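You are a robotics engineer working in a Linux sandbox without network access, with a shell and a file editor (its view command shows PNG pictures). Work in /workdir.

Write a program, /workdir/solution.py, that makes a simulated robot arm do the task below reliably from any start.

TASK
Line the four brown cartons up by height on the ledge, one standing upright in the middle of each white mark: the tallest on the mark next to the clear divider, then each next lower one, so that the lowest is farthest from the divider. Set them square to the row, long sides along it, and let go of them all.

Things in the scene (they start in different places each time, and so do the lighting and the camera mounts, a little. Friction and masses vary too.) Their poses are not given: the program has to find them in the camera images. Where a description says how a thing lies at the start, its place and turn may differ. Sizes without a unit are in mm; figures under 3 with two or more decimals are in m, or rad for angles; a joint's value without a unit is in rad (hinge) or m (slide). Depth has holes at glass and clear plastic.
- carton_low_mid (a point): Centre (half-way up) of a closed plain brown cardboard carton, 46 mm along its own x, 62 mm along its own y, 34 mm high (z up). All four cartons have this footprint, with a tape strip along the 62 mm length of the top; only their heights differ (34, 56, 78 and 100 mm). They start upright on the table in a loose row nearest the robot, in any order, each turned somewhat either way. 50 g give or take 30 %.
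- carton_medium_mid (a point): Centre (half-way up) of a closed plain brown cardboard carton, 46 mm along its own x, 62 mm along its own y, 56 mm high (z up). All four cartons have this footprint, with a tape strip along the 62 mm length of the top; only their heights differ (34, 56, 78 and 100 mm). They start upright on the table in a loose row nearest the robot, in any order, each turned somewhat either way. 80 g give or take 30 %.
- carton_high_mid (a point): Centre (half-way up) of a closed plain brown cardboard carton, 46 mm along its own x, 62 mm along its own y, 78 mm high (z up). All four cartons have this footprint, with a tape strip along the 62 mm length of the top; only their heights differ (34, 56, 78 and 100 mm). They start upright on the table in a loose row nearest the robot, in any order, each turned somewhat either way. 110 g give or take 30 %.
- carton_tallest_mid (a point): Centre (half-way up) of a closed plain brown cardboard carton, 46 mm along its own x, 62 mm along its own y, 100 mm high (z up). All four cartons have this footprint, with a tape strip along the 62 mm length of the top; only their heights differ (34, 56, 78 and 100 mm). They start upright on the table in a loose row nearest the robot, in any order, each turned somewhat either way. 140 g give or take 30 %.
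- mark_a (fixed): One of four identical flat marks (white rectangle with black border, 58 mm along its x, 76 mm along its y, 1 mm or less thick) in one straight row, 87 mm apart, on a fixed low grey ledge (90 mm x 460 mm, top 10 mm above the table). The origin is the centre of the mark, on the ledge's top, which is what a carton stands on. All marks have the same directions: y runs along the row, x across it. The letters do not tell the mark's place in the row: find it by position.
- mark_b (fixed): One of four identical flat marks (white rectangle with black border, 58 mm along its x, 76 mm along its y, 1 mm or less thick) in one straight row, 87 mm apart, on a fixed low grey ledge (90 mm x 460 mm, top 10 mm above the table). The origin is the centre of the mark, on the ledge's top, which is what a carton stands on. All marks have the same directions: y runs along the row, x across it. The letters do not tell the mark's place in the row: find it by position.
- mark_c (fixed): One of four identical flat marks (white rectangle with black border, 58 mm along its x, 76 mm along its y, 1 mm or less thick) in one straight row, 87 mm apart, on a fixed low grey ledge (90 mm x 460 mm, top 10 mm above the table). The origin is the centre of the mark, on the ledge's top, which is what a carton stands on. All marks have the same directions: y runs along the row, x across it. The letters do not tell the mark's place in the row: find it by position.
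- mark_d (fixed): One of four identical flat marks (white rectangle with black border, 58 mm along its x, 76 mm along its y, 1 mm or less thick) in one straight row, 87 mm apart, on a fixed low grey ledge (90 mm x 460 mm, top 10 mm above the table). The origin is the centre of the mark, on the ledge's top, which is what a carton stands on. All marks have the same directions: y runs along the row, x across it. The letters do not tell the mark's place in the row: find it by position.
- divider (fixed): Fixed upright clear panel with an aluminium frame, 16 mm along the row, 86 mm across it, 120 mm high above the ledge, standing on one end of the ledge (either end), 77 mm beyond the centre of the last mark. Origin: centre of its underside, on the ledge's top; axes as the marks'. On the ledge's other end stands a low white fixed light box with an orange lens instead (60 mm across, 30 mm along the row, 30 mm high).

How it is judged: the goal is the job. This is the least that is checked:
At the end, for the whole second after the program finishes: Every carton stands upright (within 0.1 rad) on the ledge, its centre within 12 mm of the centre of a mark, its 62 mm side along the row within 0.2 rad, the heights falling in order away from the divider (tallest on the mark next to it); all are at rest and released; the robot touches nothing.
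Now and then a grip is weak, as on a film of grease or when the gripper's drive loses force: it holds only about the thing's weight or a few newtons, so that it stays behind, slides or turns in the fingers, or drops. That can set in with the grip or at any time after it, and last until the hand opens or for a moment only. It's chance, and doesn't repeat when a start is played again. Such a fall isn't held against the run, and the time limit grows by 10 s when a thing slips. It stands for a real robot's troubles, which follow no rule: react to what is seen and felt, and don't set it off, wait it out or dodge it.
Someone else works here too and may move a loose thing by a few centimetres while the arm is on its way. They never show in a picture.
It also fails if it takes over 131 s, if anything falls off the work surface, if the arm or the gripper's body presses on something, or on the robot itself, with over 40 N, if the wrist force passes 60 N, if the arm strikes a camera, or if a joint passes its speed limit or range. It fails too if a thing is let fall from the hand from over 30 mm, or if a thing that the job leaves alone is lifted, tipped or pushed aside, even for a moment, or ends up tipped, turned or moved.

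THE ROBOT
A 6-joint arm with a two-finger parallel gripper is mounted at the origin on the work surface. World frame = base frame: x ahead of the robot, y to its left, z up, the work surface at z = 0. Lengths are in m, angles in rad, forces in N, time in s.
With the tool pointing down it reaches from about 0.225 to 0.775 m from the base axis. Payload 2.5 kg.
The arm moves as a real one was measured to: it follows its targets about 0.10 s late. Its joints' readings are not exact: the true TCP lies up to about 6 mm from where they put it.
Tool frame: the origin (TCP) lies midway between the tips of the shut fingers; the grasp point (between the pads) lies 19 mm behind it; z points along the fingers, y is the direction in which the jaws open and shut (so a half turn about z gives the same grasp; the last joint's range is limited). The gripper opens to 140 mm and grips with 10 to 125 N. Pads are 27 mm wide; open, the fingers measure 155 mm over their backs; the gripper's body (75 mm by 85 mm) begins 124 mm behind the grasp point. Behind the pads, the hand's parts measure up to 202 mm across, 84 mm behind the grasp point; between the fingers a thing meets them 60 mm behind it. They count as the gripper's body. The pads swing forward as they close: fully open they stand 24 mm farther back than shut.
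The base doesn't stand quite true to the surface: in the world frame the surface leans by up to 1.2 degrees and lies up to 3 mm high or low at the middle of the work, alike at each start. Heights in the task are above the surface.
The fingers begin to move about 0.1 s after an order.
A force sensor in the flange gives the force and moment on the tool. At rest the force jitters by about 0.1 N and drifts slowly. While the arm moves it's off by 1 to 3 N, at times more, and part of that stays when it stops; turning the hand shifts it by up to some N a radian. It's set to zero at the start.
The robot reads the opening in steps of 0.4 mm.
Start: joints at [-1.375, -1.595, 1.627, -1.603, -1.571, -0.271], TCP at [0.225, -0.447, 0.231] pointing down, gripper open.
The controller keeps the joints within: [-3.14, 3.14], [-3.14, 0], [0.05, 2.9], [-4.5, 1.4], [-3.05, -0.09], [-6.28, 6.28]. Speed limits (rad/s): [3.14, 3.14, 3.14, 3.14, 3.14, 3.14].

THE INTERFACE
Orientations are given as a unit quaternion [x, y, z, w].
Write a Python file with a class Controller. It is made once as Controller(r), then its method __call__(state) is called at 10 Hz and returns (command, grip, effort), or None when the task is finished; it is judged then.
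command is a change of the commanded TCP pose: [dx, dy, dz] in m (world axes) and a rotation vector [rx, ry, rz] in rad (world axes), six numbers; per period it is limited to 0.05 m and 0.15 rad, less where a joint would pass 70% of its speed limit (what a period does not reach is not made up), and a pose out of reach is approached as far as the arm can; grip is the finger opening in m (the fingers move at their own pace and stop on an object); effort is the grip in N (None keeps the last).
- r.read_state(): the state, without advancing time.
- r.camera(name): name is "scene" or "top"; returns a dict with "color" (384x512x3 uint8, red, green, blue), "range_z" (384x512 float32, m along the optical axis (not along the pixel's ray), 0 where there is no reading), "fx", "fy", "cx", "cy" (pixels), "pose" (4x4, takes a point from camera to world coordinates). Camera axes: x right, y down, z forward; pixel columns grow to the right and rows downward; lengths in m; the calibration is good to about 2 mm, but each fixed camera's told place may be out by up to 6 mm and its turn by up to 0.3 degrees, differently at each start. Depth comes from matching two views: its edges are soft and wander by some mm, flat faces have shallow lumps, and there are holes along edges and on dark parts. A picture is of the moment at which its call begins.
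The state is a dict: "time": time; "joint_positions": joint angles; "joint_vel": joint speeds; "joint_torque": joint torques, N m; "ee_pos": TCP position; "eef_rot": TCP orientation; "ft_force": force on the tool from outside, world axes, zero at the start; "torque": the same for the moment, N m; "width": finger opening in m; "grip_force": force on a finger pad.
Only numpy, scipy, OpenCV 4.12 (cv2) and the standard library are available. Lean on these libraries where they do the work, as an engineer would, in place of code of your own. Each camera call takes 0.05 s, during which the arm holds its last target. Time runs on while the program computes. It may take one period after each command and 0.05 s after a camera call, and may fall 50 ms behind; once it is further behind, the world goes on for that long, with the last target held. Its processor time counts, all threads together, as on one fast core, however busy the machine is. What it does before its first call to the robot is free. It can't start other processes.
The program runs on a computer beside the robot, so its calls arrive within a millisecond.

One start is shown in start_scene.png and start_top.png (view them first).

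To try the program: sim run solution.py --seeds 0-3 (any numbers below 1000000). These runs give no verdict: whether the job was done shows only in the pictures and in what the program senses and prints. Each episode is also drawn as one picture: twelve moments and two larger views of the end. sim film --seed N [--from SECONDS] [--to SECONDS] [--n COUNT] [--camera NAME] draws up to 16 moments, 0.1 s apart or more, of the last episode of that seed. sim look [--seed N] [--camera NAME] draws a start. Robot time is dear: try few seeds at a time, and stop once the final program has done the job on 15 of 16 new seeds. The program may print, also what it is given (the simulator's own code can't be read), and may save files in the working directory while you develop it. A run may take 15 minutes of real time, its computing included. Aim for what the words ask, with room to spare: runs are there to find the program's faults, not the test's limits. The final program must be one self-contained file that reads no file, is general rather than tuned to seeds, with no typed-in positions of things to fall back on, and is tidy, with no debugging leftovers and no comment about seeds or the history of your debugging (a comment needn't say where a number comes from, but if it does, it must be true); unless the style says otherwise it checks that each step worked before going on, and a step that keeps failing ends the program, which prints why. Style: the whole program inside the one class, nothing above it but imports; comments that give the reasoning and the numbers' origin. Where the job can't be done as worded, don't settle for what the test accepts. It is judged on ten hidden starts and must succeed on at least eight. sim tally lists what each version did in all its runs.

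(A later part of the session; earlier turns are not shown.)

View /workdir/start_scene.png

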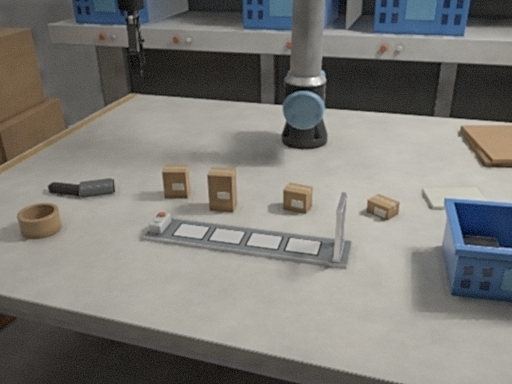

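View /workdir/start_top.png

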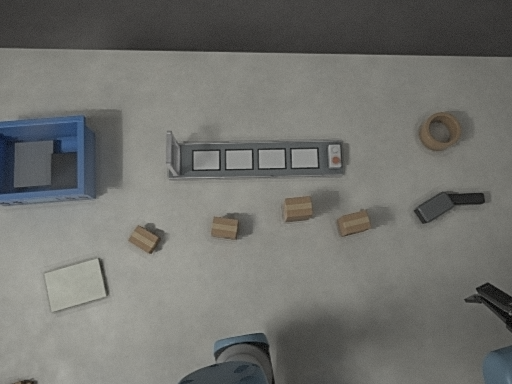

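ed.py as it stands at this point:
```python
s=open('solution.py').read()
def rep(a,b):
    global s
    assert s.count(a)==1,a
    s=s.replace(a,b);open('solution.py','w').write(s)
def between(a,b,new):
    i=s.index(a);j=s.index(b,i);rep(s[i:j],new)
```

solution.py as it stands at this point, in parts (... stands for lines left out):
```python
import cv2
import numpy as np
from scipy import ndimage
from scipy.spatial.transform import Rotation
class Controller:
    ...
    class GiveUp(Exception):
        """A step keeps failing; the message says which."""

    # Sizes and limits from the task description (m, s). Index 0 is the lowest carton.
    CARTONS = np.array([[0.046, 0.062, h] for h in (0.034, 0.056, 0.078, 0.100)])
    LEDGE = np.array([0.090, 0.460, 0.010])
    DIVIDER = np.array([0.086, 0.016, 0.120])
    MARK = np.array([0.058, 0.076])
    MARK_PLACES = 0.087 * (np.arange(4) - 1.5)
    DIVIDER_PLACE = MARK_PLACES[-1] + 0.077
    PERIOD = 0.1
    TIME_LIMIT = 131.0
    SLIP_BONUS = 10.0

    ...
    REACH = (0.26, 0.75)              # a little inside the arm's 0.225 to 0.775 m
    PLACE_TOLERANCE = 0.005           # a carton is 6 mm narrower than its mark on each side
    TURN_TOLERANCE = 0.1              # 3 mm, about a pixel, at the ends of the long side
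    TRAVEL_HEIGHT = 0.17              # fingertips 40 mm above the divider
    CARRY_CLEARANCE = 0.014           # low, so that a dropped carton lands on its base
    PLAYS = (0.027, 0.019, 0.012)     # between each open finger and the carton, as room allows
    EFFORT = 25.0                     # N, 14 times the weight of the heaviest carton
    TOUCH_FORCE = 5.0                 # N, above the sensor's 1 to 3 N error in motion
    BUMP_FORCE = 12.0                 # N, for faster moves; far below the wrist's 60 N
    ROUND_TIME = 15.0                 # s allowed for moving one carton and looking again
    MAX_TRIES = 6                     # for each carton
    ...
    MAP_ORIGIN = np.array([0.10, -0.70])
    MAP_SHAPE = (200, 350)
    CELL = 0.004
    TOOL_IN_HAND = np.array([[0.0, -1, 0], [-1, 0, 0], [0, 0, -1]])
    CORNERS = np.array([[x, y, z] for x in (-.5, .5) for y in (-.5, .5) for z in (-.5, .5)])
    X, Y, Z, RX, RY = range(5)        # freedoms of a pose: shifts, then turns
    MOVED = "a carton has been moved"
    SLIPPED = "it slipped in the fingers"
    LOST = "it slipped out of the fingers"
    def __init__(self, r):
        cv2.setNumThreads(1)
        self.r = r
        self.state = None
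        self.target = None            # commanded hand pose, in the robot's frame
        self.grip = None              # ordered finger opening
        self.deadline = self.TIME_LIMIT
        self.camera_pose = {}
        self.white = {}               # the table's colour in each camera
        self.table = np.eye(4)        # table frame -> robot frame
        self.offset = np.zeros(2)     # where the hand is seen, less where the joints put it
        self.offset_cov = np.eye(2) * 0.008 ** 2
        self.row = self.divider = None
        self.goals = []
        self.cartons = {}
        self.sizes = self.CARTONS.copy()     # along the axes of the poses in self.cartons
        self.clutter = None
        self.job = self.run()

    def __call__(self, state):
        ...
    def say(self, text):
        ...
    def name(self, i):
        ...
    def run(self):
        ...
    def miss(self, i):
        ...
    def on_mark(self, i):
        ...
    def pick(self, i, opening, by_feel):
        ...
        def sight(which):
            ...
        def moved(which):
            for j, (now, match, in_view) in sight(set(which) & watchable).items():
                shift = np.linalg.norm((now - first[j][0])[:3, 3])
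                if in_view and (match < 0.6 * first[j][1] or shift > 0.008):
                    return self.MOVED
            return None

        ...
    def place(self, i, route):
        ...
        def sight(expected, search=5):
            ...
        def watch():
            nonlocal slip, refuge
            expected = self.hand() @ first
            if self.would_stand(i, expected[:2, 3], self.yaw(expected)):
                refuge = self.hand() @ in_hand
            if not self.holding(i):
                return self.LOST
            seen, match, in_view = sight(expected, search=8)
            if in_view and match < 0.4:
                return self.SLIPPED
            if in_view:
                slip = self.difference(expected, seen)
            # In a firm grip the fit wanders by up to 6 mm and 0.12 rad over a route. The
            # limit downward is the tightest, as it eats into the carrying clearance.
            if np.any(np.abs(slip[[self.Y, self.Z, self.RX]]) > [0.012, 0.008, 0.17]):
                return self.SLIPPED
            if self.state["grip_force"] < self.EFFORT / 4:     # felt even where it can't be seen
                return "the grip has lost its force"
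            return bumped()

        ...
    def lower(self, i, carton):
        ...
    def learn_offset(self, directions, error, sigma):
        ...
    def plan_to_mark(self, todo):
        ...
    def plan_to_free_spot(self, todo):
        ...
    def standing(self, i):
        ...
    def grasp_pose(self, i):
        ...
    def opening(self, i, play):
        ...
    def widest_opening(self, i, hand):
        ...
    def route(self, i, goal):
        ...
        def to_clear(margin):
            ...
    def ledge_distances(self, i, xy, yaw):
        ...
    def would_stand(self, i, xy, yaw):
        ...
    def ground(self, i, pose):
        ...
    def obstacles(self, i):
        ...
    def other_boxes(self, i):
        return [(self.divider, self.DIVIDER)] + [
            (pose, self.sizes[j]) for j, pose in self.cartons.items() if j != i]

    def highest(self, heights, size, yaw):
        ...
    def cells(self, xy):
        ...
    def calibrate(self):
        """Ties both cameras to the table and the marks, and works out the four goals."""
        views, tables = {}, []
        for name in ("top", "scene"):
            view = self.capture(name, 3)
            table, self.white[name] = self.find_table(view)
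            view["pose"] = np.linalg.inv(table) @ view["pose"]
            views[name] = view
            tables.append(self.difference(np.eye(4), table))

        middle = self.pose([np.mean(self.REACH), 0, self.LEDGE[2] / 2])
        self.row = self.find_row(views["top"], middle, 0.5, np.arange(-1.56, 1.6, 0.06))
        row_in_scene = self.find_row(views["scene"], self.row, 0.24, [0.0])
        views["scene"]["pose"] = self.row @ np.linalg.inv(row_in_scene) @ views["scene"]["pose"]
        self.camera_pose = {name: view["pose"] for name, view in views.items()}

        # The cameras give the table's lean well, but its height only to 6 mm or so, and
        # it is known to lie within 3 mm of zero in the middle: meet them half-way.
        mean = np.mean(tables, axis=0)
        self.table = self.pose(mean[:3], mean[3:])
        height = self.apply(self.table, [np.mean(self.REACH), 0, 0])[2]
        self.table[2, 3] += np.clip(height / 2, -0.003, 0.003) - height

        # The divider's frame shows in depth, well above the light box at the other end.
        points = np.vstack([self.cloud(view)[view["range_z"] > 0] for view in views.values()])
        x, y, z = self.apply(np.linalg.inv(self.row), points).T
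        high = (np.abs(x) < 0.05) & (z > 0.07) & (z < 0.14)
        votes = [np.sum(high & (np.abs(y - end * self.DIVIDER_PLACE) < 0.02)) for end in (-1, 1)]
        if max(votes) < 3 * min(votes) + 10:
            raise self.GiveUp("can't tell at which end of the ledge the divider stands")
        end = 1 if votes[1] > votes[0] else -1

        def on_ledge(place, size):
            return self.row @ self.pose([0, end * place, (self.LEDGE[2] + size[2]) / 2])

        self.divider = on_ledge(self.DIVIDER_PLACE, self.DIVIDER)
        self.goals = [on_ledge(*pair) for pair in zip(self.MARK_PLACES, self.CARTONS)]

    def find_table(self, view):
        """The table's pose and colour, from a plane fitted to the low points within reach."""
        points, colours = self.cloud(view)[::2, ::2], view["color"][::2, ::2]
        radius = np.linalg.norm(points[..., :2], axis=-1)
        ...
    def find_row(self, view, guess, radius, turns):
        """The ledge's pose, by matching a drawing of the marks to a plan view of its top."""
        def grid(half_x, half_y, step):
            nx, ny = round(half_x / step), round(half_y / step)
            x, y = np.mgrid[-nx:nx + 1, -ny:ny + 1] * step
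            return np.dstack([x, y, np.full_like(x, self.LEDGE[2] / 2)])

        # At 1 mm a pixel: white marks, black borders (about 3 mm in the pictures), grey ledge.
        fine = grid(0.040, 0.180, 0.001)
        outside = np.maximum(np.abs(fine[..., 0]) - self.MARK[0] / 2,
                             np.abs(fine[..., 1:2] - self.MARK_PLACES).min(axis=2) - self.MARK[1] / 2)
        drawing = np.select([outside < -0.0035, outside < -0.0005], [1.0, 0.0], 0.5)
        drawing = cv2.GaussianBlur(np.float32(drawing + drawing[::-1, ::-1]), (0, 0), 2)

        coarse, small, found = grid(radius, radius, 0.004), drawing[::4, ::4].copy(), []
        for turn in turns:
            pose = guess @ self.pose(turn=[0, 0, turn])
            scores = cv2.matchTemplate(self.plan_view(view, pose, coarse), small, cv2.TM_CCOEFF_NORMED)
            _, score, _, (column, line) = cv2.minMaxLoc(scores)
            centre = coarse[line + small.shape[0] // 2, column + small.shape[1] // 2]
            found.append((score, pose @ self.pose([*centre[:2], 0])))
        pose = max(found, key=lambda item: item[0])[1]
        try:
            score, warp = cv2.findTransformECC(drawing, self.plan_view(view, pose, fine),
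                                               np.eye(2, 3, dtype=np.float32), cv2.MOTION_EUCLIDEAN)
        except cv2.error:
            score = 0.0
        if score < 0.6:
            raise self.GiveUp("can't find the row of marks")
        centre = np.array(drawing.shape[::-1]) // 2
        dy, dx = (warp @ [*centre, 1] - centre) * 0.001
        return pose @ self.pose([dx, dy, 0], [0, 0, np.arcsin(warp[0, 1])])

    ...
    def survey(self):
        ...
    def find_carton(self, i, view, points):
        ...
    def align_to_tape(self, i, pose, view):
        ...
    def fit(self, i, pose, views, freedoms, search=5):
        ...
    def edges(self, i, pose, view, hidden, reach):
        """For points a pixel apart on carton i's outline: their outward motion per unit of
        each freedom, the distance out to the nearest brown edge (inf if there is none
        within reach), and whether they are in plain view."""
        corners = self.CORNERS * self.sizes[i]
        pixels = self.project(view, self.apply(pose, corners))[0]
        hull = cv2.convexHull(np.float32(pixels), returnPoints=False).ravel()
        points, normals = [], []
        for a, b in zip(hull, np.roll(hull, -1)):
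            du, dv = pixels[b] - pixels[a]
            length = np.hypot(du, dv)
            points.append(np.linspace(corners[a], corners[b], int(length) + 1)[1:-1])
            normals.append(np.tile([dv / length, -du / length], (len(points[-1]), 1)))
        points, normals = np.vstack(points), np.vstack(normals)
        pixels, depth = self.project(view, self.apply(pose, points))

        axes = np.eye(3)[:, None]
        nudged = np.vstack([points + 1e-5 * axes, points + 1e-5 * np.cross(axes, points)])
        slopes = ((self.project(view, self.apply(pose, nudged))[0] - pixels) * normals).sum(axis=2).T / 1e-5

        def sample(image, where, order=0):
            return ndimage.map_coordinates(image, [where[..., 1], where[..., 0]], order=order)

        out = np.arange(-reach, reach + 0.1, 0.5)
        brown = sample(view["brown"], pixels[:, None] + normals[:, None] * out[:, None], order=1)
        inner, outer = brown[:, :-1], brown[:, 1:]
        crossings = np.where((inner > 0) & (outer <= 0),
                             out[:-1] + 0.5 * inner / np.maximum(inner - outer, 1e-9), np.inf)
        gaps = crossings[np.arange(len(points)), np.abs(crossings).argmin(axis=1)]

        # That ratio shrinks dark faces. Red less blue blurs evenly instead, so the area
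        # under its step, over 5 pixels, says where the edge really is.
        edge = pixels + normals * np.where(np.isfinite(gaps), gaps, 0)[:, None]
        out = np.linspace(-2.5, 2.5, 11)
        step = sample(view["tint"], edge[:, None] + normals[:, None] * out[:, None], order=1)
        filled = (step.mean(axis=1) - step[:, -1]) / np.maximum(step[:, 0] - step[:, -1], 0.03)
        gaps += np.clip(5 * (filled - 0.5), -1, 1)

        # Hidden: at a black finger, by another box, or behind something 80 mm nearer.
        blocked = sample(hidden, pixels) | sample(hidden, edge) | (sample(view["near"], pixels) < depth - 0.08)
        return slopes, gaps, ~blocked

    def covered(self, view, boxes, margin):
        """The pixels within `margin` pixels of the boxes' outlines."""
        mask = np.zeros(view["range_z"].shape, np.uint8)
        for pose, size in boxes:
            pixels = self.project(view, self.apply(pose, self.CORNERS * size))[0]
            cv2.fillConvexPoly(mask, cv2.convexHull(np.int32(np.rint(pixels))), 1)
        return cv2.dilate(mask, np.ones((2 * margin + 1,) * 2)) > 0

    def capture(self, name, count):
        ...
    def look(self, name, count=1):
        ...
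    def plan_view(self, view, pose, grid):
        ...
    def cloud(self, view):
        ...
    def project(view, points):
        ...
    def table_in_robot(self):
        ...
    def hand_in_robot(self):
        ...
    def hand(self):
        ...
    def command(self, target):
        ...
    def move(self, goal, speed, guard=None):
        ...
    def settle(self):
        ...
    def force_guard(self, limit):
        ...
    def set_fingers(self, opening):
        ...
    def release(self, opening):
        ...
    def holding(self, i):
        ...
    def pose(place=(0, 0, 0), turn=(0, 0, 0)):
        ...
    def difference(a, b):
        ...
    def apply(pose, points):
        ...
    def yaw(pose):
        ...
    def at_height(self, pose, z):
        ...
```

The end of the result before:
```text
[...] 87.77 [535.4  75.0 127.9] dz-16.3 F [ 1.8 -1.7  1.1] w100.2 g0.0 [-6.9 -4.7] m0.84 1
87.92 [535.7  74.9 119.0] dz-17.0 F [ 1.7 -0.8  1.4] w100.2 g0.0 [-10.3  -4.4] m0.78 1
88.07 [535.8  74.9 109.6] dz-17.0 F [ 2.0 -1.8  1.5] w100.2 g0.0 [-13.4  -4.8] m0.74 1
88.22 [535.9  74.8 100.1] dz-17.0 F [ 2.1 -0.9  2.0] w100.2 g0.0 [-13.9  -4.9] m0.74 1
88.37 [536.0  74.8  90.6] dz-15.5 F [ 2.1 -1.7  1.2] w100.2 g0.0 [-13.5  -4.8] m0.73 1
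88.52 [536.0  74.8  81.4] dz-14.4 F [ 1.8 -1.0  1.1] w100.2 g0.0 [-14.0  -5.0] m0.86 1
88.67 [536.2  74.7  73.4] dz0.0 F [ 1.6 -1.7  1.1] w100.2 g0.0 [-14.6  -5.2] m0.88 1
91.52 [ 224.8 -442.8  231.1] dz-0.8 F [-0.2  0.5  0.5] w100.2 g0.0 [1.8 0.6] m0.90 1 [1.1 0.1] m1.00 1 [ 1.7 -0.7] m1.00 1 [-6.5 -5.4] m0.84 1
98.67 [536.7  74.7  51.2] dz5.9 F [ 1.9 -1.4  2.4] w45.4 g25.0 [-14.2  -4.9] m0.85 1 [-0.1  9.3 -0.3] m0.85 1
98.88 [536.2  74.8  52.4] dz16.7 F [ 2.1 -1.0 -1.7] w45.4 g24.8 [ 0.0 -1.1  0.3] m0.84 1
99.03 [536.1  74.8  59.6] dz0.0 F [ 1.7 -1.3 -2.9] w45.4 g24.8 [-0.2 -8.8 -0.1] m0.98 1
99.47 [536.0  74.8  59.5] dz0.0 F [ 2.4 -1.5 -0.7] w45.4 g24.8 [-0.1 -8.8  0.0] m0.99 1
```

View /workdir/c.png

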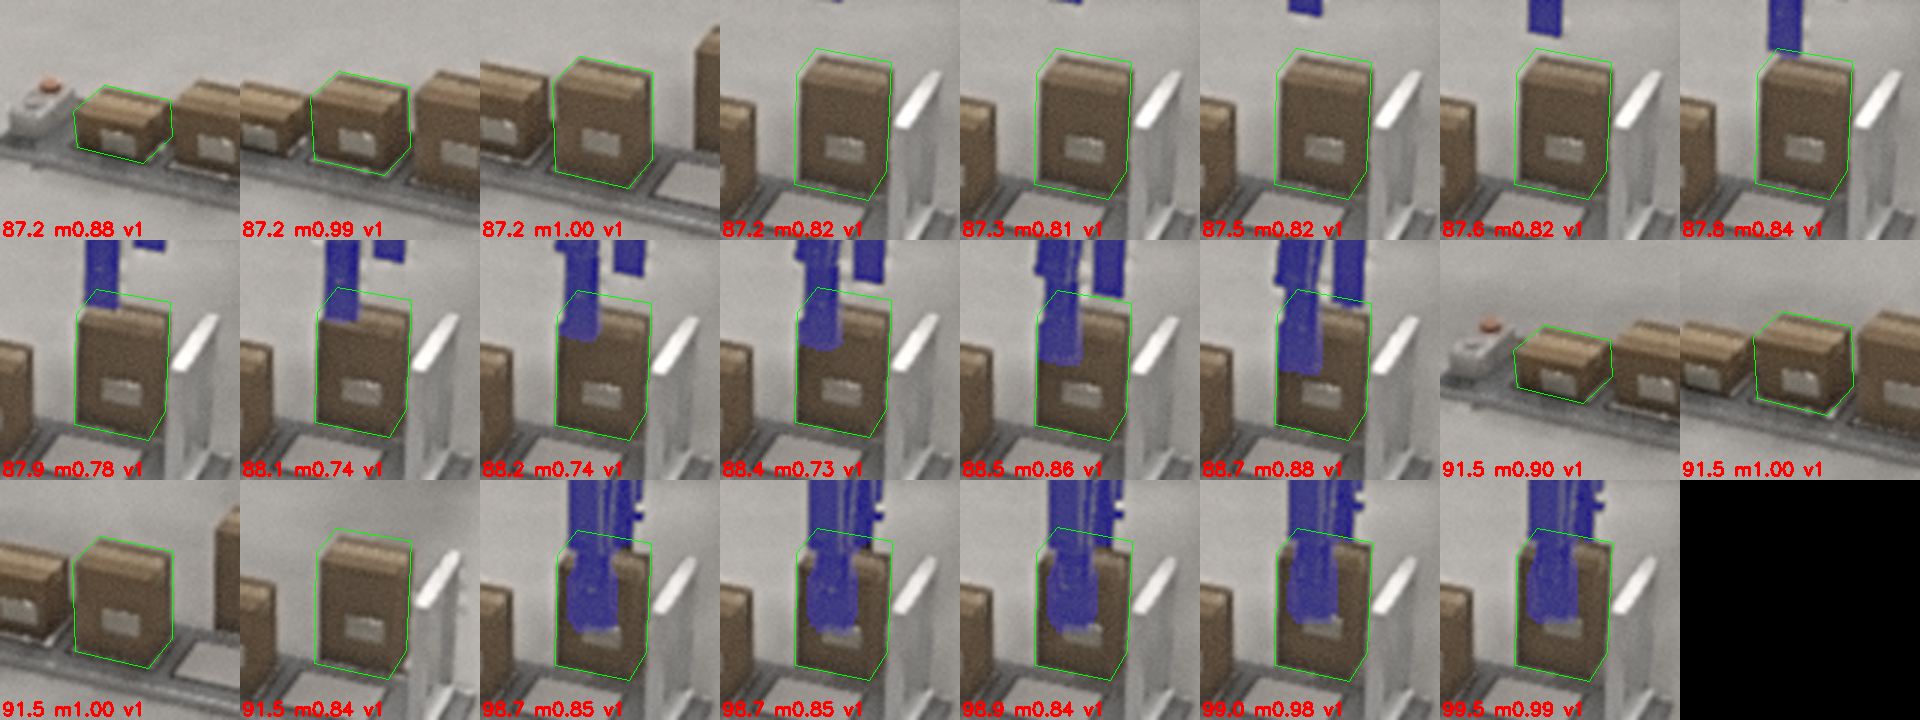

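```bash
cd /workdir; python3 - <<'E'
from ed import *
rep("""        pixels, depth = self.project(view, self.apply(pose, points))
""","""        outline = self.apply(pose, points)
        pixels, depth = self.project(view, outline)
""")
between("        # Hidden: at a black finger","    def covered(",'''        # Hidden: at a black finger, by another box or the ledge, or by anything 80 mm nearer.
        blocked = (sample(hidden, pixels) | sample(hidden, edge) | self.behind_ledge(view, outline)
                   | (sample(view["near"], pixels) < depth - 0.08))
        return slopes, gaps, ~blocked

    def behind_ledge(self, view, points):
        """Which points lie below the ledge's top and are seen through it, or within 6 mm over it."""
        rays = view["pose"][:3, 3] - points
        passing = points + rays * (self.LEDGE[2] + 0.006 - points[:, 2:]) / rays[:, 2:]
        over = np.abs(self.apply(np.linalg.inv(self.row), passing)[:, :2]) < self.LEDGE[:2] / 2
        return over.all(axis=1) & (points[:, 2] < self.LEDGE[2] - 0.001)

''')
rep("""    MARK = np.array""","""    LIGHT_BOX = np.array([0.060, 0.030, 0.030]) + 0.006     # with some to spare for its lens
    MARK = np.array""")
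rep("""        self.row = self.divider = None
""","""        self.row = None               # the ledge's pose
        self.fixtures = []            # pose and size of the divider and of the light box
""")
rep("[(self.divider, self.DIVIDER)] + [\n            (pose","self.fixtures + [(pose")
rep("""        self.divider = on_ledge(self.DIVIDER_PLACE, self.DIVIDER)
""","""        other_end = (self.LIGHT_BOX[1] - self.LEDGE[1]) / 2
        self.fixtures = [(on_ledge(self.DIVIDER_PLACE, self.DIVIDER), self.DIVIDER),
                         (on_ledge(other_end, self.LIGHT_BOX), self.LIGHT_BOX)]
""")
between("            # In a firm grip the fit wanders","                return self.SLIPPED\n            if self.state[\"grip","""            # Even in a firm grip the fit wanders by several mm over a route. The limit
            # downward is the tightest, as it eats into the carrying clearance.
            corner_swing = slip[self.RX] * np.hypot(*self.sizes[i, 1:]) / 2
            if np.any(np.abs([slip[self.Y], slip[self.Z], corner_swing]) > [0.012, 0.008, 0.010]):
""")
rep("match < 0.6 * first","match < 0.5 * first")
E
sed -i 's/s.divider/s.fixtures/' tail.txt; sed -i 's/c.divider/c.fixtures/' off5.py
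(cat solution.py tail.txt inj.txt; echo "DD=0.04;WHICH=(1,3)") > devi.py; sim run devi.py --seeds 6 | grep -v learn
(cat solution.py tail.txt inj.txt; echo "DD=0.018;WHICH=(0,2,3)") > devi.py; sim run devi.py --seeds 3 | grep -v learn
(cat solution.py tail.txt inj.txt | sed 's/o\[0\],0.049/o[0],0.09/'; echo "DD=0.035;WHICH=(1,2,3)") > devi.py; sim run devi.py --seeds 1 | grep -v learn
```

```text
seed 6: ran (80.24 s, 1.14 s of it while the program computed)
  peaks (forces smoothed over 0.04 s; joint_speed as a share of its limit): {'wrist_N': 12.45, 'joint_speed': 0.65}
  printed:
       survey {}
    tag 6329
    [ 10.9 s] the 34 mm carton: set down
       survey {0: ([-1.1, 0.4], [-0.02])}
       INJECT 1 21.325 0.03517268408499458
    [ 24.8 s] the 56 mm carton: it slipped in the fingers
       survey {0: ([-1.1, 0.4], [-0.02])}
    [ 37.2 s] the 56 mm carton: set down
       survey {0: ([-1.0, 0.5], [-0.02]), 1: ([-0.7, 0.7], [-0.01])}
    [ 49.9 s] the 78 mm carton: set down
       survey {0: ([-1.1, 0.5], [-0.02]), 1: ([-0.7, 1.0], [-0.01]), 2: ([0.5, 1.7], [-0.04])}
       INJECT 3 60.4167 0.03183061753206412
    [ 64.1 s] the 100 mm carton: it slipped in the fingers
       survey {0: ([-1.1, 0.5], [-0.01]), 1: ([-0.8, 1.0], [-0.0]), 2: ([0.5, 1.8], [-0.03])}
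    [ 76.1 s] the 100 mm carton: set down
       survey {0: ([-1.1, 0.5], [-0.02]), 1: ([-0.8, 1.0], [-0.0]), 2: ([0.6, 2.2], [-0.03]), 3: ([-0.6, 1.3], [0.01])}
    [ 78.7 s] done: all cartons seen within 2.3 mm of their marks
seed 6 drawn, picture: /workdir/pics/film_32_6.png
1 run
seed 3: ran (89.17 s, 2.22 s of it while the program computed)
  peaks (forces smoothed over 0.04 s; joint_speed as a share of its limit): {'wrist_N': 11.66, 'joint_speed': 0.63}; upsets: ['carton_low was moved 25 mm at 2.3 s']
  printed:
       survey {}
    tag 3504
    [  3.0 s] the 34 mm carton: a carton has been moved
       survey {}
       INJECT 0 13.2833 0.017279657285777322
    [ 14.6 s] the 34 mm carton: it slipped out of the fingers
       survey {0: ([-69.2, 181.7], [-0.01, -0.17, -0.1])}
    [ 26.3 s] the 34 mm carton: set down
       survey {0: ([2.5, -0.5], [-0.01])}
       INJECT 2 35.5167 0.00986433630861968
    [ 37.6 s] the 78 mm carton: it slipped in the fingers
       survey {0: ([2.7, -0.5], [0.0]), 2: ([-23.9, 8.0], [0.03])}
    [ 48.8 s] the 78 mm carton: set down
       survey {0: ([2.8, -0.5], [0.0]), 2: ([-2.2, 1.4], [-0.02])}
       INJECT 3 58.6167 0.014265597514273726
    [ 60.8 s] the 100 mm carton: it slipped in the fingers
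       survey {0: ([2.7, -0.5], [0.0]), 2: ([-2.5, 1.2], [-0.02]), 3: ([-22.0, -0.3], [-0.04])}
    [ 73.6 s] the 56 mm carton: set down
       survey {0: ([2.6, 0.1], [0.0]), 1: ([-0.2, -0.5], [-0.03]), 2: ([-2.0, 0.6], [-0.02]), 3: ([-21.6, -0.3], [-0.04])}
    [ 84.9 s] the 100 mm carton: set down
       survey {0: ([2.8, 0.2], [0.0]), 1: ([-0.2, -0.7], [-0.02]), 2: ([-2.0, 0.6], [-0.02]), 3: ([-0.1, 0.5], [0.03])}
    [ 87.6 s] done: all cartons seen within 2.8 mm of their marks
seed 3 drawn, picture: /workdir/pics/film_33_3.png
1 run
seed 1: ran (92.37 s, 1.32 s of it while the program computed)
  peaks (forces smoothed over 0.04 s; joint_speed as a share of its limit): {'wrist_N': 14.52, 'joint_speed': 0.54}
  printed:
       survey {}
    tag 3769
    [  9.9 s] the 34 mm carton: set down
       survey {0: ([0.1, -1.9], [-0.01])}
       INJECT 1 19.8333 0.028822797797338484
    [ 23.7 s] the 56 mm carton: it slipped in the fingers
       survey {0: ([0.1, -1.9], [-0.01])}
    [ 37.1 s] the 56 mm carton: set down
       survey {0: ([0.1, -1.3], [-0.01]), 1: ([-0.3, -2.2], [-0.01])}
       INJECT 2 45.8917 0.033513579643788816
    [ 49.6 s] the 78 mm carton: it slipped in the fingers
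       survey {0: ([0.0, -1.4], [-0.01]), 1: ([-0.4, -2.2], [-0.01])}
    [ 61.5 s] the 78 mm carton: set down
       survey {0: ([0.2, -1.3], [-0.01]), 1: ([-0.4, -2.0], [-0.01]), 2: ([-0.8, 0.5], [0.0])}
       INJECT 3 72.3917 0.03085760549988624
    [ 76.1 s] the 100 mm carton: it slipped in the fingers
       survey {0: ([0.1, -1.3], [-0.01]), 1: ([-0.4, -1.8], [-0.0]), 2: ([-0.9, 0.8], [-0.0])}
    [ 88.0 s] the 100 mm carton: set down
       survey {0: ([0.1, -1.3], [-0.01]), 1: ([-0.4, -1.8], [-0.01]), 2: ([-1.1, 2.3], [-0.0]), 3: ([-1.0, 1.3], [0.0])}
    [ 90.8 s] done: all cartons seen within 2.5 mm of their marks
seed 1 drawn, picture: /workdir/pics/film_34_1.png
1 run
```

```bash
cd /workdir; (sed 's/^        if score < 0.6:/        self.dbg=getattr(self,"dbg",[])+[round(score,2)]\n&/; s/^        if max(votes) </        self.dbg+=[int(v) for v in votes]\n&/' solution.py; cat <<'E'
Base=Controller
class Controller(Base):
    def run(s):
        s.calibrate();s.survey();T=s.look('top');S=s.look('scene');P=s.cloud(T)
        b=[float(np.percentile(T['brown'][cv2.erode(np.uint8(s.covered(T,[(s.cartons[i],s.sizes[i])],0)),np.ones((7,7)))>0],10)+.075) for i in range(4)]
        print('R',s.dbg,'brown %.3f'%min(b),'tape %.2f'%min(s.align_to_tape(i,s.cartons[i],T)[1] for i in range(4)),'match %.2f'%min(s.fit(i,s.cartons[i],[S],[0,1])[1] for i in range(4)),[round(1e3*(s.widest_opening(i,s.grasp_pose(i)) or 0)) for i in range(4)],[round(s.route(i,s.goals[i])[0]*1e3) for i in range(4)],'r %.3f'%max(np.hypot(*g[:2,3]) for g in s.goals))
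        return
        yield
E
) > see.py; sim run see.py --seeds 14-37 | grep -E '^ +(R|\[|Trace)|rror'; sed -n 20,60p solution.py; sed -n 305,640p solution.py; awk 'length>104' solution.py
```

```text
    R [0.96, 0.96, 0, 153] brown 0.130 tape 0.24 match 0.75 [100, 100, 100, 100] [10, 10, 10, 10] r 0.680
    R [0.98, 0.95, 208, 0] brown 0.117 tape 0.25 match 0.85 [100, 100, 100, 100] [10, 78, 10, 10] r 0.695
    R [0.96, 0.95, 297, 0] brown 0.127 tape 0.17 match 1.00 [100, 100, 100, 100] [36, 10, 10, 10] r 0.656
    R [0.94, 0.96, 0, 346] brown 0.110 tape 0.27 match 0.83 [100, 100, 100, 100] [10, 10, 10, 10] r 0.656
    R [0.96, 0.86, 292, 0] brown 0.113 tape 0.23 match 0.86 [100, 100, 100, 100] [10, 34, 10, 10] r 0.679
    R [0.97, 0.95, 0, 386] brown 0.104 tape 0.29 match 0.80 [100, 100, 100, 100] [10, 10, 10, 10] r 0.624
    R [0.96, 0.95, 0, 342] brown 0.087 tape 0.12 match 0.89 [100, 100, 100, 100] [20, 10, 10, 10] r 0.691
    R [0.92, 0.97, 0, 298] brown 0.100 tape 0.21 match 0.82 [100, 100, 100, 100] [10, 10, 10, 34] r 0.654
    R [0.96, 0.97, 0, 284] brown 0.119 tape 0.28 match 0.70 [100, 0, 84, 100] [10, 14, 10, 10] r 0.683
    R [0.96, 0.96, 327, 0] brown 0.115 tape 0.27 match 0.86 [100, 100, 100, 100] [10, 10, 10, 10] r 0.711
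    R [0.96, 0.95, 0, 306] brown 0.125 tape 0.13 match 0.87 [100, 100, 100, 100] [10, 10, 10, 10] r 0.648
    R [0.94, 0.96, 248, 0] brown 0.112 tape 0.17 match 0.87 [100, 100, 100, 100] [10, 10, 10, 10] r 0.672
    R [0.95, 0.93, 0, 343] brown 0.123 tape 0.29 match 0.98 [100, 100, 100, 100] [10, 34, 10, 10] r 0.672
    R [0.97, 0.97, 298, 0] brown 0.131 tape 0.30 match 0.85 [100, 100, 100, 100] [10, 10, 10, 10] r 0.714
    R [0.97, 0.96, 305, 0] brown 0.121 tape 0.14 match 0.84 [100, 100, 100, 100] [10, 10, 10, 10] r 0.690
    R [0.97, 0.96, 279, 0] brown 0.129 tape 0.30 match 0.86 [100, 100, 100, 100] [10, 10, 10, 10] r 0.635
    R [0.97, 0.96, 0, 309] brown 0.120 tape 0.28 match 0.87 [100, 100, 100, 100] [10, 10, 10, 10] r 0.667
    R [0.94, 0.83, 320, 0] brown 0.132 tape 0.34 match 0.84 [100, 100, 100, 100] [10, 78, 10, 10] r 0.618
    R [0.94, 0.96, 337, 0] brown 0.128 tape 0.16 match 0.86 [100, 100, 100, 100] [10, 10, 10, 10] r 0.640
    R [0.97, 0.96, 0, 394] brown 0.127 tape 0.14 match 0.87 [100, 100, 100, 100] [10, 10, 10, 10] r 0.653
    R [0.97, 0.96, 278, 0] brown 0.113 tape 0.13 match 0.85 [100, 100, 100, 100] [10, 10, 22, 10] r 0.626
    R [0.92, 0.92, 331, 0] brown 0.107 tape 0.21 match 0.89 [100, 100, 100, 100] [10, 10, 10, 10] r 0.659
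    R [0.97, 0.98, 337, 0] brown 0.123 tape 0.17 match 0.87 [100, 100, 100, 100] [10, 10, 10, 10] r 0.690
    R [0.96, 0.96, 341, 0] brown 0.120 tape 0.26 match 0.86 [100, 100, 100, 100] [10, 10, 10, 10] r 0.664
    origin at the TCP, x along the jaws' travel and z up the fingers, so its axes are
    those of the carton it holds. Motions are generators that yield one command a period.
    """

    class GiveUp(Exception):
        """A step keeps failing; the message says which."""

    # Sizes and limits from the task description (m, s). Index 0 is the lowest carton.
    CARTONS = np.array([[0.046, 0.062, h] for h in (0.034, 0.056, 0.078, 0.100)])
    LEDGE = np.array([0.090, 0.460, 0.010])
    DIVIDER = np.array([0.086, 0.016, 0.120])
    LIGHT_BOX = np.array([0.060, 0.030, 0.030]) + 0.006     # with some to spare for its lens
    MARK = np.array([0.058, 0.076])
    MARK_PLACES = 0.087 * (np.arange(4) - 1.5)
    DIVIDER_PLACE = MARK_PLACES[-1] + 0.077
    PERIOD = 0.1
    TIME_LIMIT = 131.0
    SLIP_BONUS = 10.0

    # Design choices.
    REACH = (0.26, 0.75)              # a little inside the arm's 0.225 to 0.775 m
    PLACE_TOLERANCE = 0.005           # a carton is 6 mm narrower than its mark on each side
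    TURN_TOLERANCE = 0.1              # 3 mm, about a pixel, at the ends of the long side
    TRAVEL_HEIGHT = 0.17              # fingertips 40 mm above the divider
    CARRY_CLEARANCE = 0.014           # low, so that a dropped carton lands on its base
    PLAYS = (0.027, 0.019, 0.012)     # between each open finger and the carton, as room allows
    EFFORT = 25.0                     # N, 14 times the weight of the heaviest carton
    TOUCH_FORCE = 5.0                 # N, above the sensor's 1 to 3 N error in motion
    BUMP_FORCE = 12.0                 # N, for faster moves; far below the wrist's 60 N
    ROUND_TIME = 15.0                 # s allowed for moving one carton and looking again
    MAX_TRIES = 6                     # for each carton

    # The obstacle map covers the reachable table ahead of the robot.
    MAP_ORIGIN = np.array([0.10, -0.70])
    MAP_SHAPE = (200, 350)
    CELL = 0.004

    TOOL_IN_HAND = np.array([[0.0, -1, 0], [-1, 0, 0], [0, 0, -1]])
    CORNERS = np.array([[x, y, z] for x in (-.5, .5) for y in (-.5, .5) for z in (-.5, .5)])
    X, Y, Z, RX, RY = range(5)        # freedoms of a pose: shifts, then turns

        """Breaks a deadlock: a carton that is hemmed in, or in the way on the ledge, goes to
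        the nearest spot on the table that has room for the hand either way round."""
        for i in todo:
            if not self.widest_opening(i, self.grasp_pose(i)):
                # Gripping it by its ends is the same as swapping its x and y.
                self.cartons[i] = self.cartons[i] @ self.pose(turn=[0, 0, np.pi / 2])
                self.sizes[i] = self.sizes[i, [1, 0, 2]]
            elif not self.ground(i, self.cartons[i]):
                continue
            opening = self.widest_opening(i, self.grasp_pose(i))
            spot, heights = self.standing(i), self.obstacles(i)
            # Bare table 15 mm or more around the carton; nothing tall under the hand's 202 mm.
            free = self.highest(heights, (0.092, 0.092), self.yaw(spot)) == 0
            for footprint in ((0.202, 0.06), (0.06, 0.202)):
                free &= self.highest(heights, footprint, self.yaw(spot)) < 2 * self.LEDGE[2]
            places = np.argwhere(free) * self.CELL + self.MAP_ORIGIN
            radius = np.linalg.norm(places, axis=1)
            places = places[(radius > self.REACH[0] + 0.08) & (radius < self.REACH[1])]
            if opening and len(places):
                spot[:2, 3] = places[np.argmin(np.linalg.norm(places - spot[:2, 3], axis=1))]
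                self.say(f"{self.name(i)} has to go to a free spot first")
                return i, opening, self.route(i, spot)[1]
        raise self.GiveUp("each remaining carton has no room for the fingers or a blocked mark")

    def standing(self, i):
        """Carton i's pose once the jaws have squeezed it upright, should it lean."""
        carton = self.cartons[i]
        return self.at_height(carton, self.ground(i, carton) + self.sizes[i, 2] / 2)

    def grasp_pose(self, i):
        """Fingertips 50 mm below the top (the hand has room for 79), but 14 mm or more
        above the base, to clear the ledge. The carton then hangs from above its centre."""
        height = self.sizes[i, 2]
        return self.standing(i) @ self.pose([0, 0, max(0.014, height - 0.050) - height / 2])

    def opening(self, i, play):
        return self.sizes[i, 0] + 2 * play

    def widest_opening(self, i, hand):
        """The widest opening at which the hand clears all but carton i, or None."""
        heights, cell = self.obstacles(i), self.cells(hand[:2, 3])
        for opening in (self.opening(i, play) for play in self.PLAYS):
            # Footprint and height above the TCP of the pads (15 mm more than the opening,
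            # 27 mm wide) and of the links behind them (62 mm more; their width and height
            # are cautious estimates), each with 5 mm to spare all round.
            parts = (((opening + 0.025, 0.037), -0.003), ((opening + 0.072, 0.050), 0.050))
            if all(self.highest(heights, size, self.yaw(hand))[cell] < hand[2, 3] + above
                   for size, above in parts):
                return opening
        return None

    def route(self, i, goal):
        """The height to be cleared and carton i's waypoints from lift-off to over the goal.

        The candidates have three legs: step out of the start, cross over while turning,
        step in to the goal. Each step has one of 12 directions, or is void.
        """
        start, size = self.standing(i), self.sizes[i]
        steps = [(0, 0)] + [(d * np.cos(a), d * np.sin(a))
                            for d in (0.045, 0.09, 0.14) for a in np.arange(12) * np.pi / 6]
        a, b = start[:2, 3], goal[:2, 3]
        corners = np.array([[a, a + out, b + into, b] for out in steps for into in steps])
        along = np.linspace(0, 1, 50)
        legs = np.diff(corners, axis=1)
        points = corners[:, :3, None] + legs[:, :, None] * along[:, None]
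        yaws = np.linspace(self.yaw(start), self.yaw(goal), 5)
        layer = np.rint(4 * np.array([0 * along, along, 0 * along + 1])).astype(int)

        heights = self.obstacles(i)
        tips = self.grasp_pose(i)[2, 3] - self.ground(i, start)
        # Footprint and height above the carton's base of the carton, the pads and the links.
        parts = ((size[:2], 0.0), ((size[0] + 0.020, 0.027), tips),
                 ((size[0] + 0.084, 0.040), tips + 0.050))

        def to_clear(margin):
            maps = np.array([np.max([self.highest(heights, np.add(part, 2 * margin), yaw) - above
                                     for part, above in parts], axis=0) for yaw in yaws])
            return maps[(layer, *self.cells(points))]

        # Going round is preferred to going over; close shaves, and stretches along the
        # ledge's edge where the carton could not be put down, count as longer.
        height = to_clear(0.006).max(axis=(1, 2))
        close = to_clear(0.020) > height[:, None, None] + 0.001
        weight = 1 + 5 * close + ~self.would_stand(i, points, yaws[layer])
        lengths = np.linalg.norm(legs, axis=2)
        radius = np.linalg.norm(points, axis=3)
        beyond = np.abs(radius - np.clip(radius, *self.REACH)).max(axis=(1, 2))
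        cost = (lengths * weight.mean(axis=2) + 0.04 * (lengths > 0)).sum(axis=1)
        best = np.argmin(cost + 20 * height + 200 * beyond)
        z = height[best] + self.CARRY_CLEARANCE + size[2] / 2
        return height[best], [self.pose([*xy, z], [0, 0, yaw])
                              for xy, yaw in zip(corners[best], yaws[[0, 0, -1, -1]])]

    def ledge_distances(self, i, xy, yaw):
        """How far carton i's centre, and how far its outline, lie outside the ledge."""
        outside = np.abs((xy - self.row[:2, 3]) @ self.row[:2, :2]) - self.LEDGE[:2] / 2
        turn = np.asarray(yaw - self.yaw(self.row))[..., None]
        half = self.sizes[i, :2] / 2
        extent = np.abs(np.cos(turn)) * half + np.abs(np.sin(turn)) * half[::-1]
        return outside.max(axis=-1), (outside - extent).max(axis=-1)

    def would_stand(self, i, xy, yaw):
        """Whether carton i would stand level here: well on the ledge, or clear of it."""
        centre, outline = self.ledge_distances(i, xy, yaw)
        return (centre < -0.015) | (outline > 0.005)

    def ground(self, i, pose):
        """The height of what carton i rests on in this pose: the ledge or the table."""
        outline = self.ledge_distances(i, pose[:2, 3], self.yaw(pose))[1]
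        return self.LEDGE[2] if outline < -0.002 else 0.0

    def obstacles(self, i):
        """Height map of everything but carton i."""
        heights = self.clutter.copy()
        for pose, size in [(self.row, self.LEDGE)] + self.other_boxes(i):
            corners = self.apply(pose, self.CORNERS * size)
            outline = cv2.convexHull(np.int32(self.cells(corners[:, :2])[::-1]).T.copy())
            box = cv2.fillConvexPoly(np.zeros_like(heights), outline, corners[:, 2].max())
            heights = np.maximum(heights, box)
        return heights

    def other_boxes(self, i):
        return self.fixtures + [(pose, self.sizes[j]) for j, pose in self.cartons.items() if j != i]

    def highest(self, heights, size, yaw):
        """For each cell, the highest thing under a rectangle centred on it."""
        n = int(np.hypot(*size) / 2 / self.CELL) + 1
        grid = np.moveaxis(np.mgrid[-n:n + 1, -n:n + 1], 0, -1) * self.CELL
        local = grid @ self.pose(turn=[0, 0, yaw])[:2, :2]
        return cv2.dilate(heights, np.uint8((np.abs(local) <= np.divide(size, 2)).all(axis=-1)))

    def cells(self, xy):
        index = np.rint((xy - self.MAP_ORIGIN) / self.CELL).astype(int)
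        index = np.clip(index, 0, np.subtract(self.MAP_SHAPE, 1))
        return index[..., 0], index[..., 1]

    # ------------------------------------------------------------------ seeing the fixed things

    def calibrate(self):
        """Ties both cameras to the table and the marks, and works out the four goals."""
        views, tables = {}, []
        for name in ("top", "scene"):
            view = self.capture(name, 3)
            table, self.white[name] = self.find_table(view)
            view["pose"] = np.linalg.inv(table) @ view["pose"]
            views[name] = view
            tables.append(self.difference(np.eye(4), table))

        middle = self.pose([np.mean(self.REACH), 0, self.LEDGE[2] / 2])
        self.row = self.find_row(views["top"], middle, 0.5, np.arange(-1.56, 1.6, 0.06))
        row_in_scene = self.find_row(views["scene"], self.row, 0.24, [0.0])
        views["scene"]["pose"] = self.row @ np.linalg.inv(row_in_scene) @ views["scene"]["pose"]
        self.camera_pose = {name: view["pose"] for name, view in views.items()}

        # The cameras give the table's lean well, but its height only to 6 mm or so, and
        # it is known to lie within 3 mm of zero in the middle: meet them half-way.
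        mean = np.mean(tables, axis=0)
        self.table = self.pose(mean[:3], mean[3:])
        height = self.apply(self.table, [np.mean(self.REACH), 0, 0])[2]
        self.table[2, 3] += np.clip(height / 2, -0.003, 0.003) - height

        # The divider's frame shows in depth, well above the light box at the other end.
        points = np.vstack([self.cloud(view)[view["range_z"] > 0] for view in views.values()])
        x, y, z = self.apply(np.linalg.inv(self.row), points).T
        high = (np.abs(x) < 0.05) & (z > 0.07) & (z < 0.14)
        votes = [np.sum(high & (np.abs(y - end * self.DIVIDER_PLACE) < 0.02)) for end in (-1, 1)]
        if max(votes) < 3 * min(votes) + 10:
            raise self.GiveUp("can't tell at which end of the ledge the divider stands")
        end = 1 if votes[1] > votes[0] else -1

        def on_ledge(place, size):
            return self.row @ self.pose([0, end * place, (self.LEDGE[2] + size[2]) / 2])

        other_end = (self.LIGHT_BOX[1] - self.LEDGE[1]) / 2
        self.fixtures = [(on_ledge(self.DIVIDER_PLACE, self.DIVIDER), self.DIVIDER),
                         (on_ledge(other_end, self.LIGHT_BOX), self.LIGHT_BOX)]
        self.goals = [on_ledge(*pair) for pair in zip(self.MARK_PLACES, self.CARTONS)]

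    def find_table(self, view):
        """The table's pose and colour, from a plane fitted to the low points within reach."""
        points, colours = self.cloud(view)[::2, ::2], view["color"][::2, ::2]
        radius = np.linalg.norm(points[..., :2], axis=-1)
        low = (np.abs(points[..., 2]) < 0.04) & (points[..., 0] > 0.2) & (radius < self.REACH[1])
        points, colours = points[low], colours[low]
        terms = np.c_[points[:, :2], np.ones(len(points))]
        keep = np.ones(len(points), bool)
        for tolerance in (0.010, 0.006, 0.004, 0.004, 0.004):
            plane = np.linalg.lstsq(terms[keep], points[keep, 2], rcond=None)[0]
            keep = np.abs(terms @ plane - points[:, 2]) < tolerance
        if keep.sum() < 1000:
            raise self.GiveUp("can't see the table")
        return self.pose([0, 0, plane[2]], [plane[1], -plane[0], 0]), np.median(colours[keep], axis=0)

    def find_row(self, view, guess, radius, turns):
        """The ledge's pose, by matching a drawing of the marks to a plan view of its top."""
        def grid(half_x, half_y, step):
            nx, ny = round(half_x / step), round(half_y / step)
            x, y = np.mgrid[-nx:nx + 1, -ny:ny + 1] * step
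            return np.dstack([x, y, np.full_like(x, self.LEDGE[2] / 2)])

        # At 1 mm a pixel: white marks, black borders (about 3 mm in the pictures), grey ledge.
        fine = grid(0.040, 0.180, 0.001)
        outside = np.maximum(np.abs(fine[..., 0]) - self.MARK[0] / 2,
                             np.abs(fine[..., 1:2] - self.MARK_PLACES).min(axis=2) - self.MARK[1] / 2)
        drawing = np.select([outside < -0.0035, outside < -0.0005], [1.0, 0.0], 0.5)
        drawing = cv2.GaussianBlur(np.float32(drawing + drawing[::-1, ::-1]), (0, 0), 2)

        coarse, small, found = grid(radius, radius, 0.004), drawing[::4, ::4].copy(), []
        for turn in turns:
            pose = guess @ self.pose(turn=[0, 0, turn])
            scores = cv2.matchTemplate(self.plan_view(view, pose, coarse), small, cv2.TM_CCOEFF_NORMED)
            _, score, _, (column, line) = cv2.minMaxLoc(scores)
            centre = coarse[line + small.shape[0] // 2, column + small.shape[1] // 2]
            found.append((score, pose @ self.pose([*centre[:2], 0])))
        pose = max(found, key=lambda item: item[0])[1]
        try:
            score, warp = cv2.findTransformECC(drawing, self.plan_view(view, pose, fine),
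                                               np.eye(2, 3, dtype=np.float32), cv2.MOTION_EUCLIDEAN)
        except cv2.error:
            score = 0.0
        if score < 0.6:
            raise self.GiveUp("can't find the row of marks")
        centre = np.array(drawing.shape[::-1]) // 2
        dy, dx = (warp @ [*centre, 1] - centre) * 0.001
        return pose @ self.pose([dx, dy, 0], [0, 0, np.arcsin(warp[0, 1])])

    # ------------------------------------------------------------------ seeing the cartons

    def survey(self):
        """Finds the four cartons from above and maps whatever else stands on the table."""
        self.cartons, self.sizes = {}, self.CARTONS.copy()
        for _ in range(3):
            top = self.look("top", 3)
            points = self.cloud(top)
            found = {i: self.find_carton(i, top, points) for i in range(4)}
            missing = [i for i in found if found[i] is None]
            if not missing:
                break
        else:
            raise self.GiveUp(f"can't see {self.name(missing[0])} standing; it may have toppled")
        self.cartons = found

        # Depth edges are soft, so the cartons are cut out with 5 pixels to spare.
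        rest = ~self.covered(top, [(self.cartons[i], self.sizes[i]) for i in range(4)], 5)
        points = points[rest & (points[..., 2] > 0.02) & (points[..., 2] < self.TRAVEL_HEIGHT)]
        self.clutter = np.zeros(self.MAP_SHAPE, np.float32)
        np.maximum.at(self.clutter, self.cells(points[:, :2]), points[:, 2])

    def find_carton(self, i, view, points):
        """Carton i's pose, from a brown, taped patch at the height of its top, or None."""
        size = self.sizes[i]
        # Heights differ by 22 mm, so a band that wide holds one carton, on or off the ledge.
        # Opening by 7 pixels (17 mm) removes side faces and thin things like a roll of tape.
        band = np.abs(points[..., 2] - size[2] - self.LEDGE[2] / 2) < 0.011
        mask = cv2.medianBlur(np.uint8(band & (view["brown"] > 0)), 3)
        labels, count = ndimage.label(cv2.morphologyEx(mask, cv2.MORPH_OPEN, np.ones((7, 7))))
        best, best_contrast = None, 0.06
        for label in range(1, count + 1):
            centre, sides, _ = cv2.minAreaRect(np.float32(points[(labels == label) & band, :2]))
            if not (0.3 < np.prod(sides) / np.prod(size[:2]) < 1.8 and np.hypot(*centre) < 0.8):
                continue
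            # The tape tells the long side from the short one; the outline gives the centre.
            guesses = [self.pose([*centre, (size[2] + self.LEDGE[2]) / 2], [0, 0, self.yaw(self.row) + turn])
                       for turn in np.linspace(-1.5, 1.5, 21)]
            pose = max((self.align_to_tape(i, guess, view) for guess in guesses), key=lambda fit: fit[1])[0]
            pose[2, 3] = self.ground(i, pose) + size[2] / 2
            pose = self.fit(i, pose, [view], [self.X, self.Y])[0]
            if not self.would_stand(i, pose[:2, 3], self.yaw(pose)):
                # It may lean on the ledge's edge, which takes a second view to tell.
                leaning = self.fit(i, pose, [view, self.look("scene")],
                                   [self.X, self.Y, self.Z, self.RX, self.RY], search=8)[0]
                if np.cos(0.5) < leaning[2, 2] < np.cos(0.1):
                    pose = leaning
            pose, contrast = self.align_to_tape(i, pose, view)
            if contrast > best_contrast:
                best, best_contrast = pose, contrast
        return best

    def align_to_tape(self, i, pose, view):
        """Shifts and turns carton i's pose onto the light strip along its top, which is much
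        sharper than its outline. Also returns by what share the strip is lighter."""
        # The middle of the top at 1 mm a pixel. In the pictures the strip is about 14 mm wide.
        x, y = np.mgrid[-17:18, -22:23] * 0.001
        face = np.dstack([x, y, np.full_like(x, self.sizes[i, 2] / 2)])
        for _ in range(3):
            plan = self.plan_view(view, pose, face)
            rise = ndimage.gaussian_filter(plan, 1.5, order=(1, 0))
            middles = x[7 + np.argmax(rise[:-14] - rise[14:], axis=0), 0]
            slope, shift = np.polyfit(y[0], middles, 1)
            pose = pose @ self.pose([shift, 0, 0], [0, 0, -np.arctan(slope)])
        across = np.median(self.plan_view(view, pose, face), axis=1)
        return pose, across[13:22].mean() / max(across[:7].mean(), across[-7:].mean()) - 1

    def fit(self, i, pose, views, freedoms, search=5):
        """Moves carton i's outline onto the edges of the brown regions in the views.

        Only the listed freedoms, in the carton's own axes, are used; edges are first sought
        up to `search` pixels away, then ever nearer. Returns the pose, the share of the
        unhidden outline that lies on an edge, and whether enough of it is unhidden to tell.
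        """
        hidden = [self.covered(view, self.other_boxes(i), 2) | view["fingers"] for view in views]
        scale = np.repeat([0.001, 0.02], 3)[freedoms]     # steps that move an edge about alike
        # A last, more damped unknown lets the outline grow or shrink all round, as blur does.
        damping = np.diag([0.2] * len(freedoms) + [3.0])
        for reach in (search, search, (search + 3) / 2, 3, 3):
            parts = [self.edges(i, pose, *pair, reach) for pair in zip(views, hidden)]
            slopes, gaps, unhidden = (np.concatenate(part) for part in zip(*parts))
            found = unhidden & np.isfinite(gaps)
            weights = np.ones(found.sum())
            slopes, gaps = np.c_[slopes[found][:, freedoms] * scale, weights], gaps[found]
            for _ in range(5):        # least squares, with stray edges weighted down
                weighted = slopes.T * weights
                step = np.linalg.solve(weighted @ slopes + damping, weighted @ gaps)
                left = gaps - slopes @ step
                weights = 1 / (1 + left ** 2)
            change = np.zeros(6)
            change[freedoms] = step[:-1] * scale
            pose = pose @ self.pose(change[:3], change[3:])
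        return pose, np.sum(np.abs(left) < 1.5) / max(unhidden.sum(), 1), unhidden.mean() > 0.35

    def edges(self, i, pose, view, hidden, reach):
        """For points a pixel apart on carton i's outline: their outward motion per unit of
        each freedom, the distance out to the nearest brown edge (inf if there is none
        within reach), and whether they are in plain view."""
        corners = self.CORNERS * self.sizes[i]
        pixels = self.project(view, self.apply(pose, corners))[0]
        hull = cv2.convexHull(np.float32(pixels), returnPoints=False).ravel()
        points, normals = [], []
        for a, b in zip(hull, np.roll(hull, -1)):
            du, dv = pixels[b] - pixels[a]
            length = np.hypot(du, dv)
            points.append(np.linspace(corners[a], corners[b], int(length) + 1)[1:-1])
            normals.append(np.tile([dv / length, -du / length], (len(points[-1]), 1)))
        points, normals = np.vstack(points), np.vstack(normals)
        outline = self.apply(pose, points)
        pixels, depth = self.project(view, outline)
            guesses = [self.pose([*centre, (size[2] + self.LEDGE[2]) / 2], [0, 0, self.yaw(self.row) + turn])
            pose = max((self.align_to_tape(i, guess, view) for guess in guesses), key=lambda fit: fit[1])[0]
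        slopes = ((self.project(view, self.apply(pose, nudged))[0] - pixels) * normals).sum(axis=2).T / 1e-5
        view["near"] = cv2.erode(np.where(view["range_z"] > 0, view["range_z"], np.inf), np.ones((3, 3)))
        return lambda: "contact was felt" if np.linalg.norm(self.state["ft_force"] - zero) > limit else None
```

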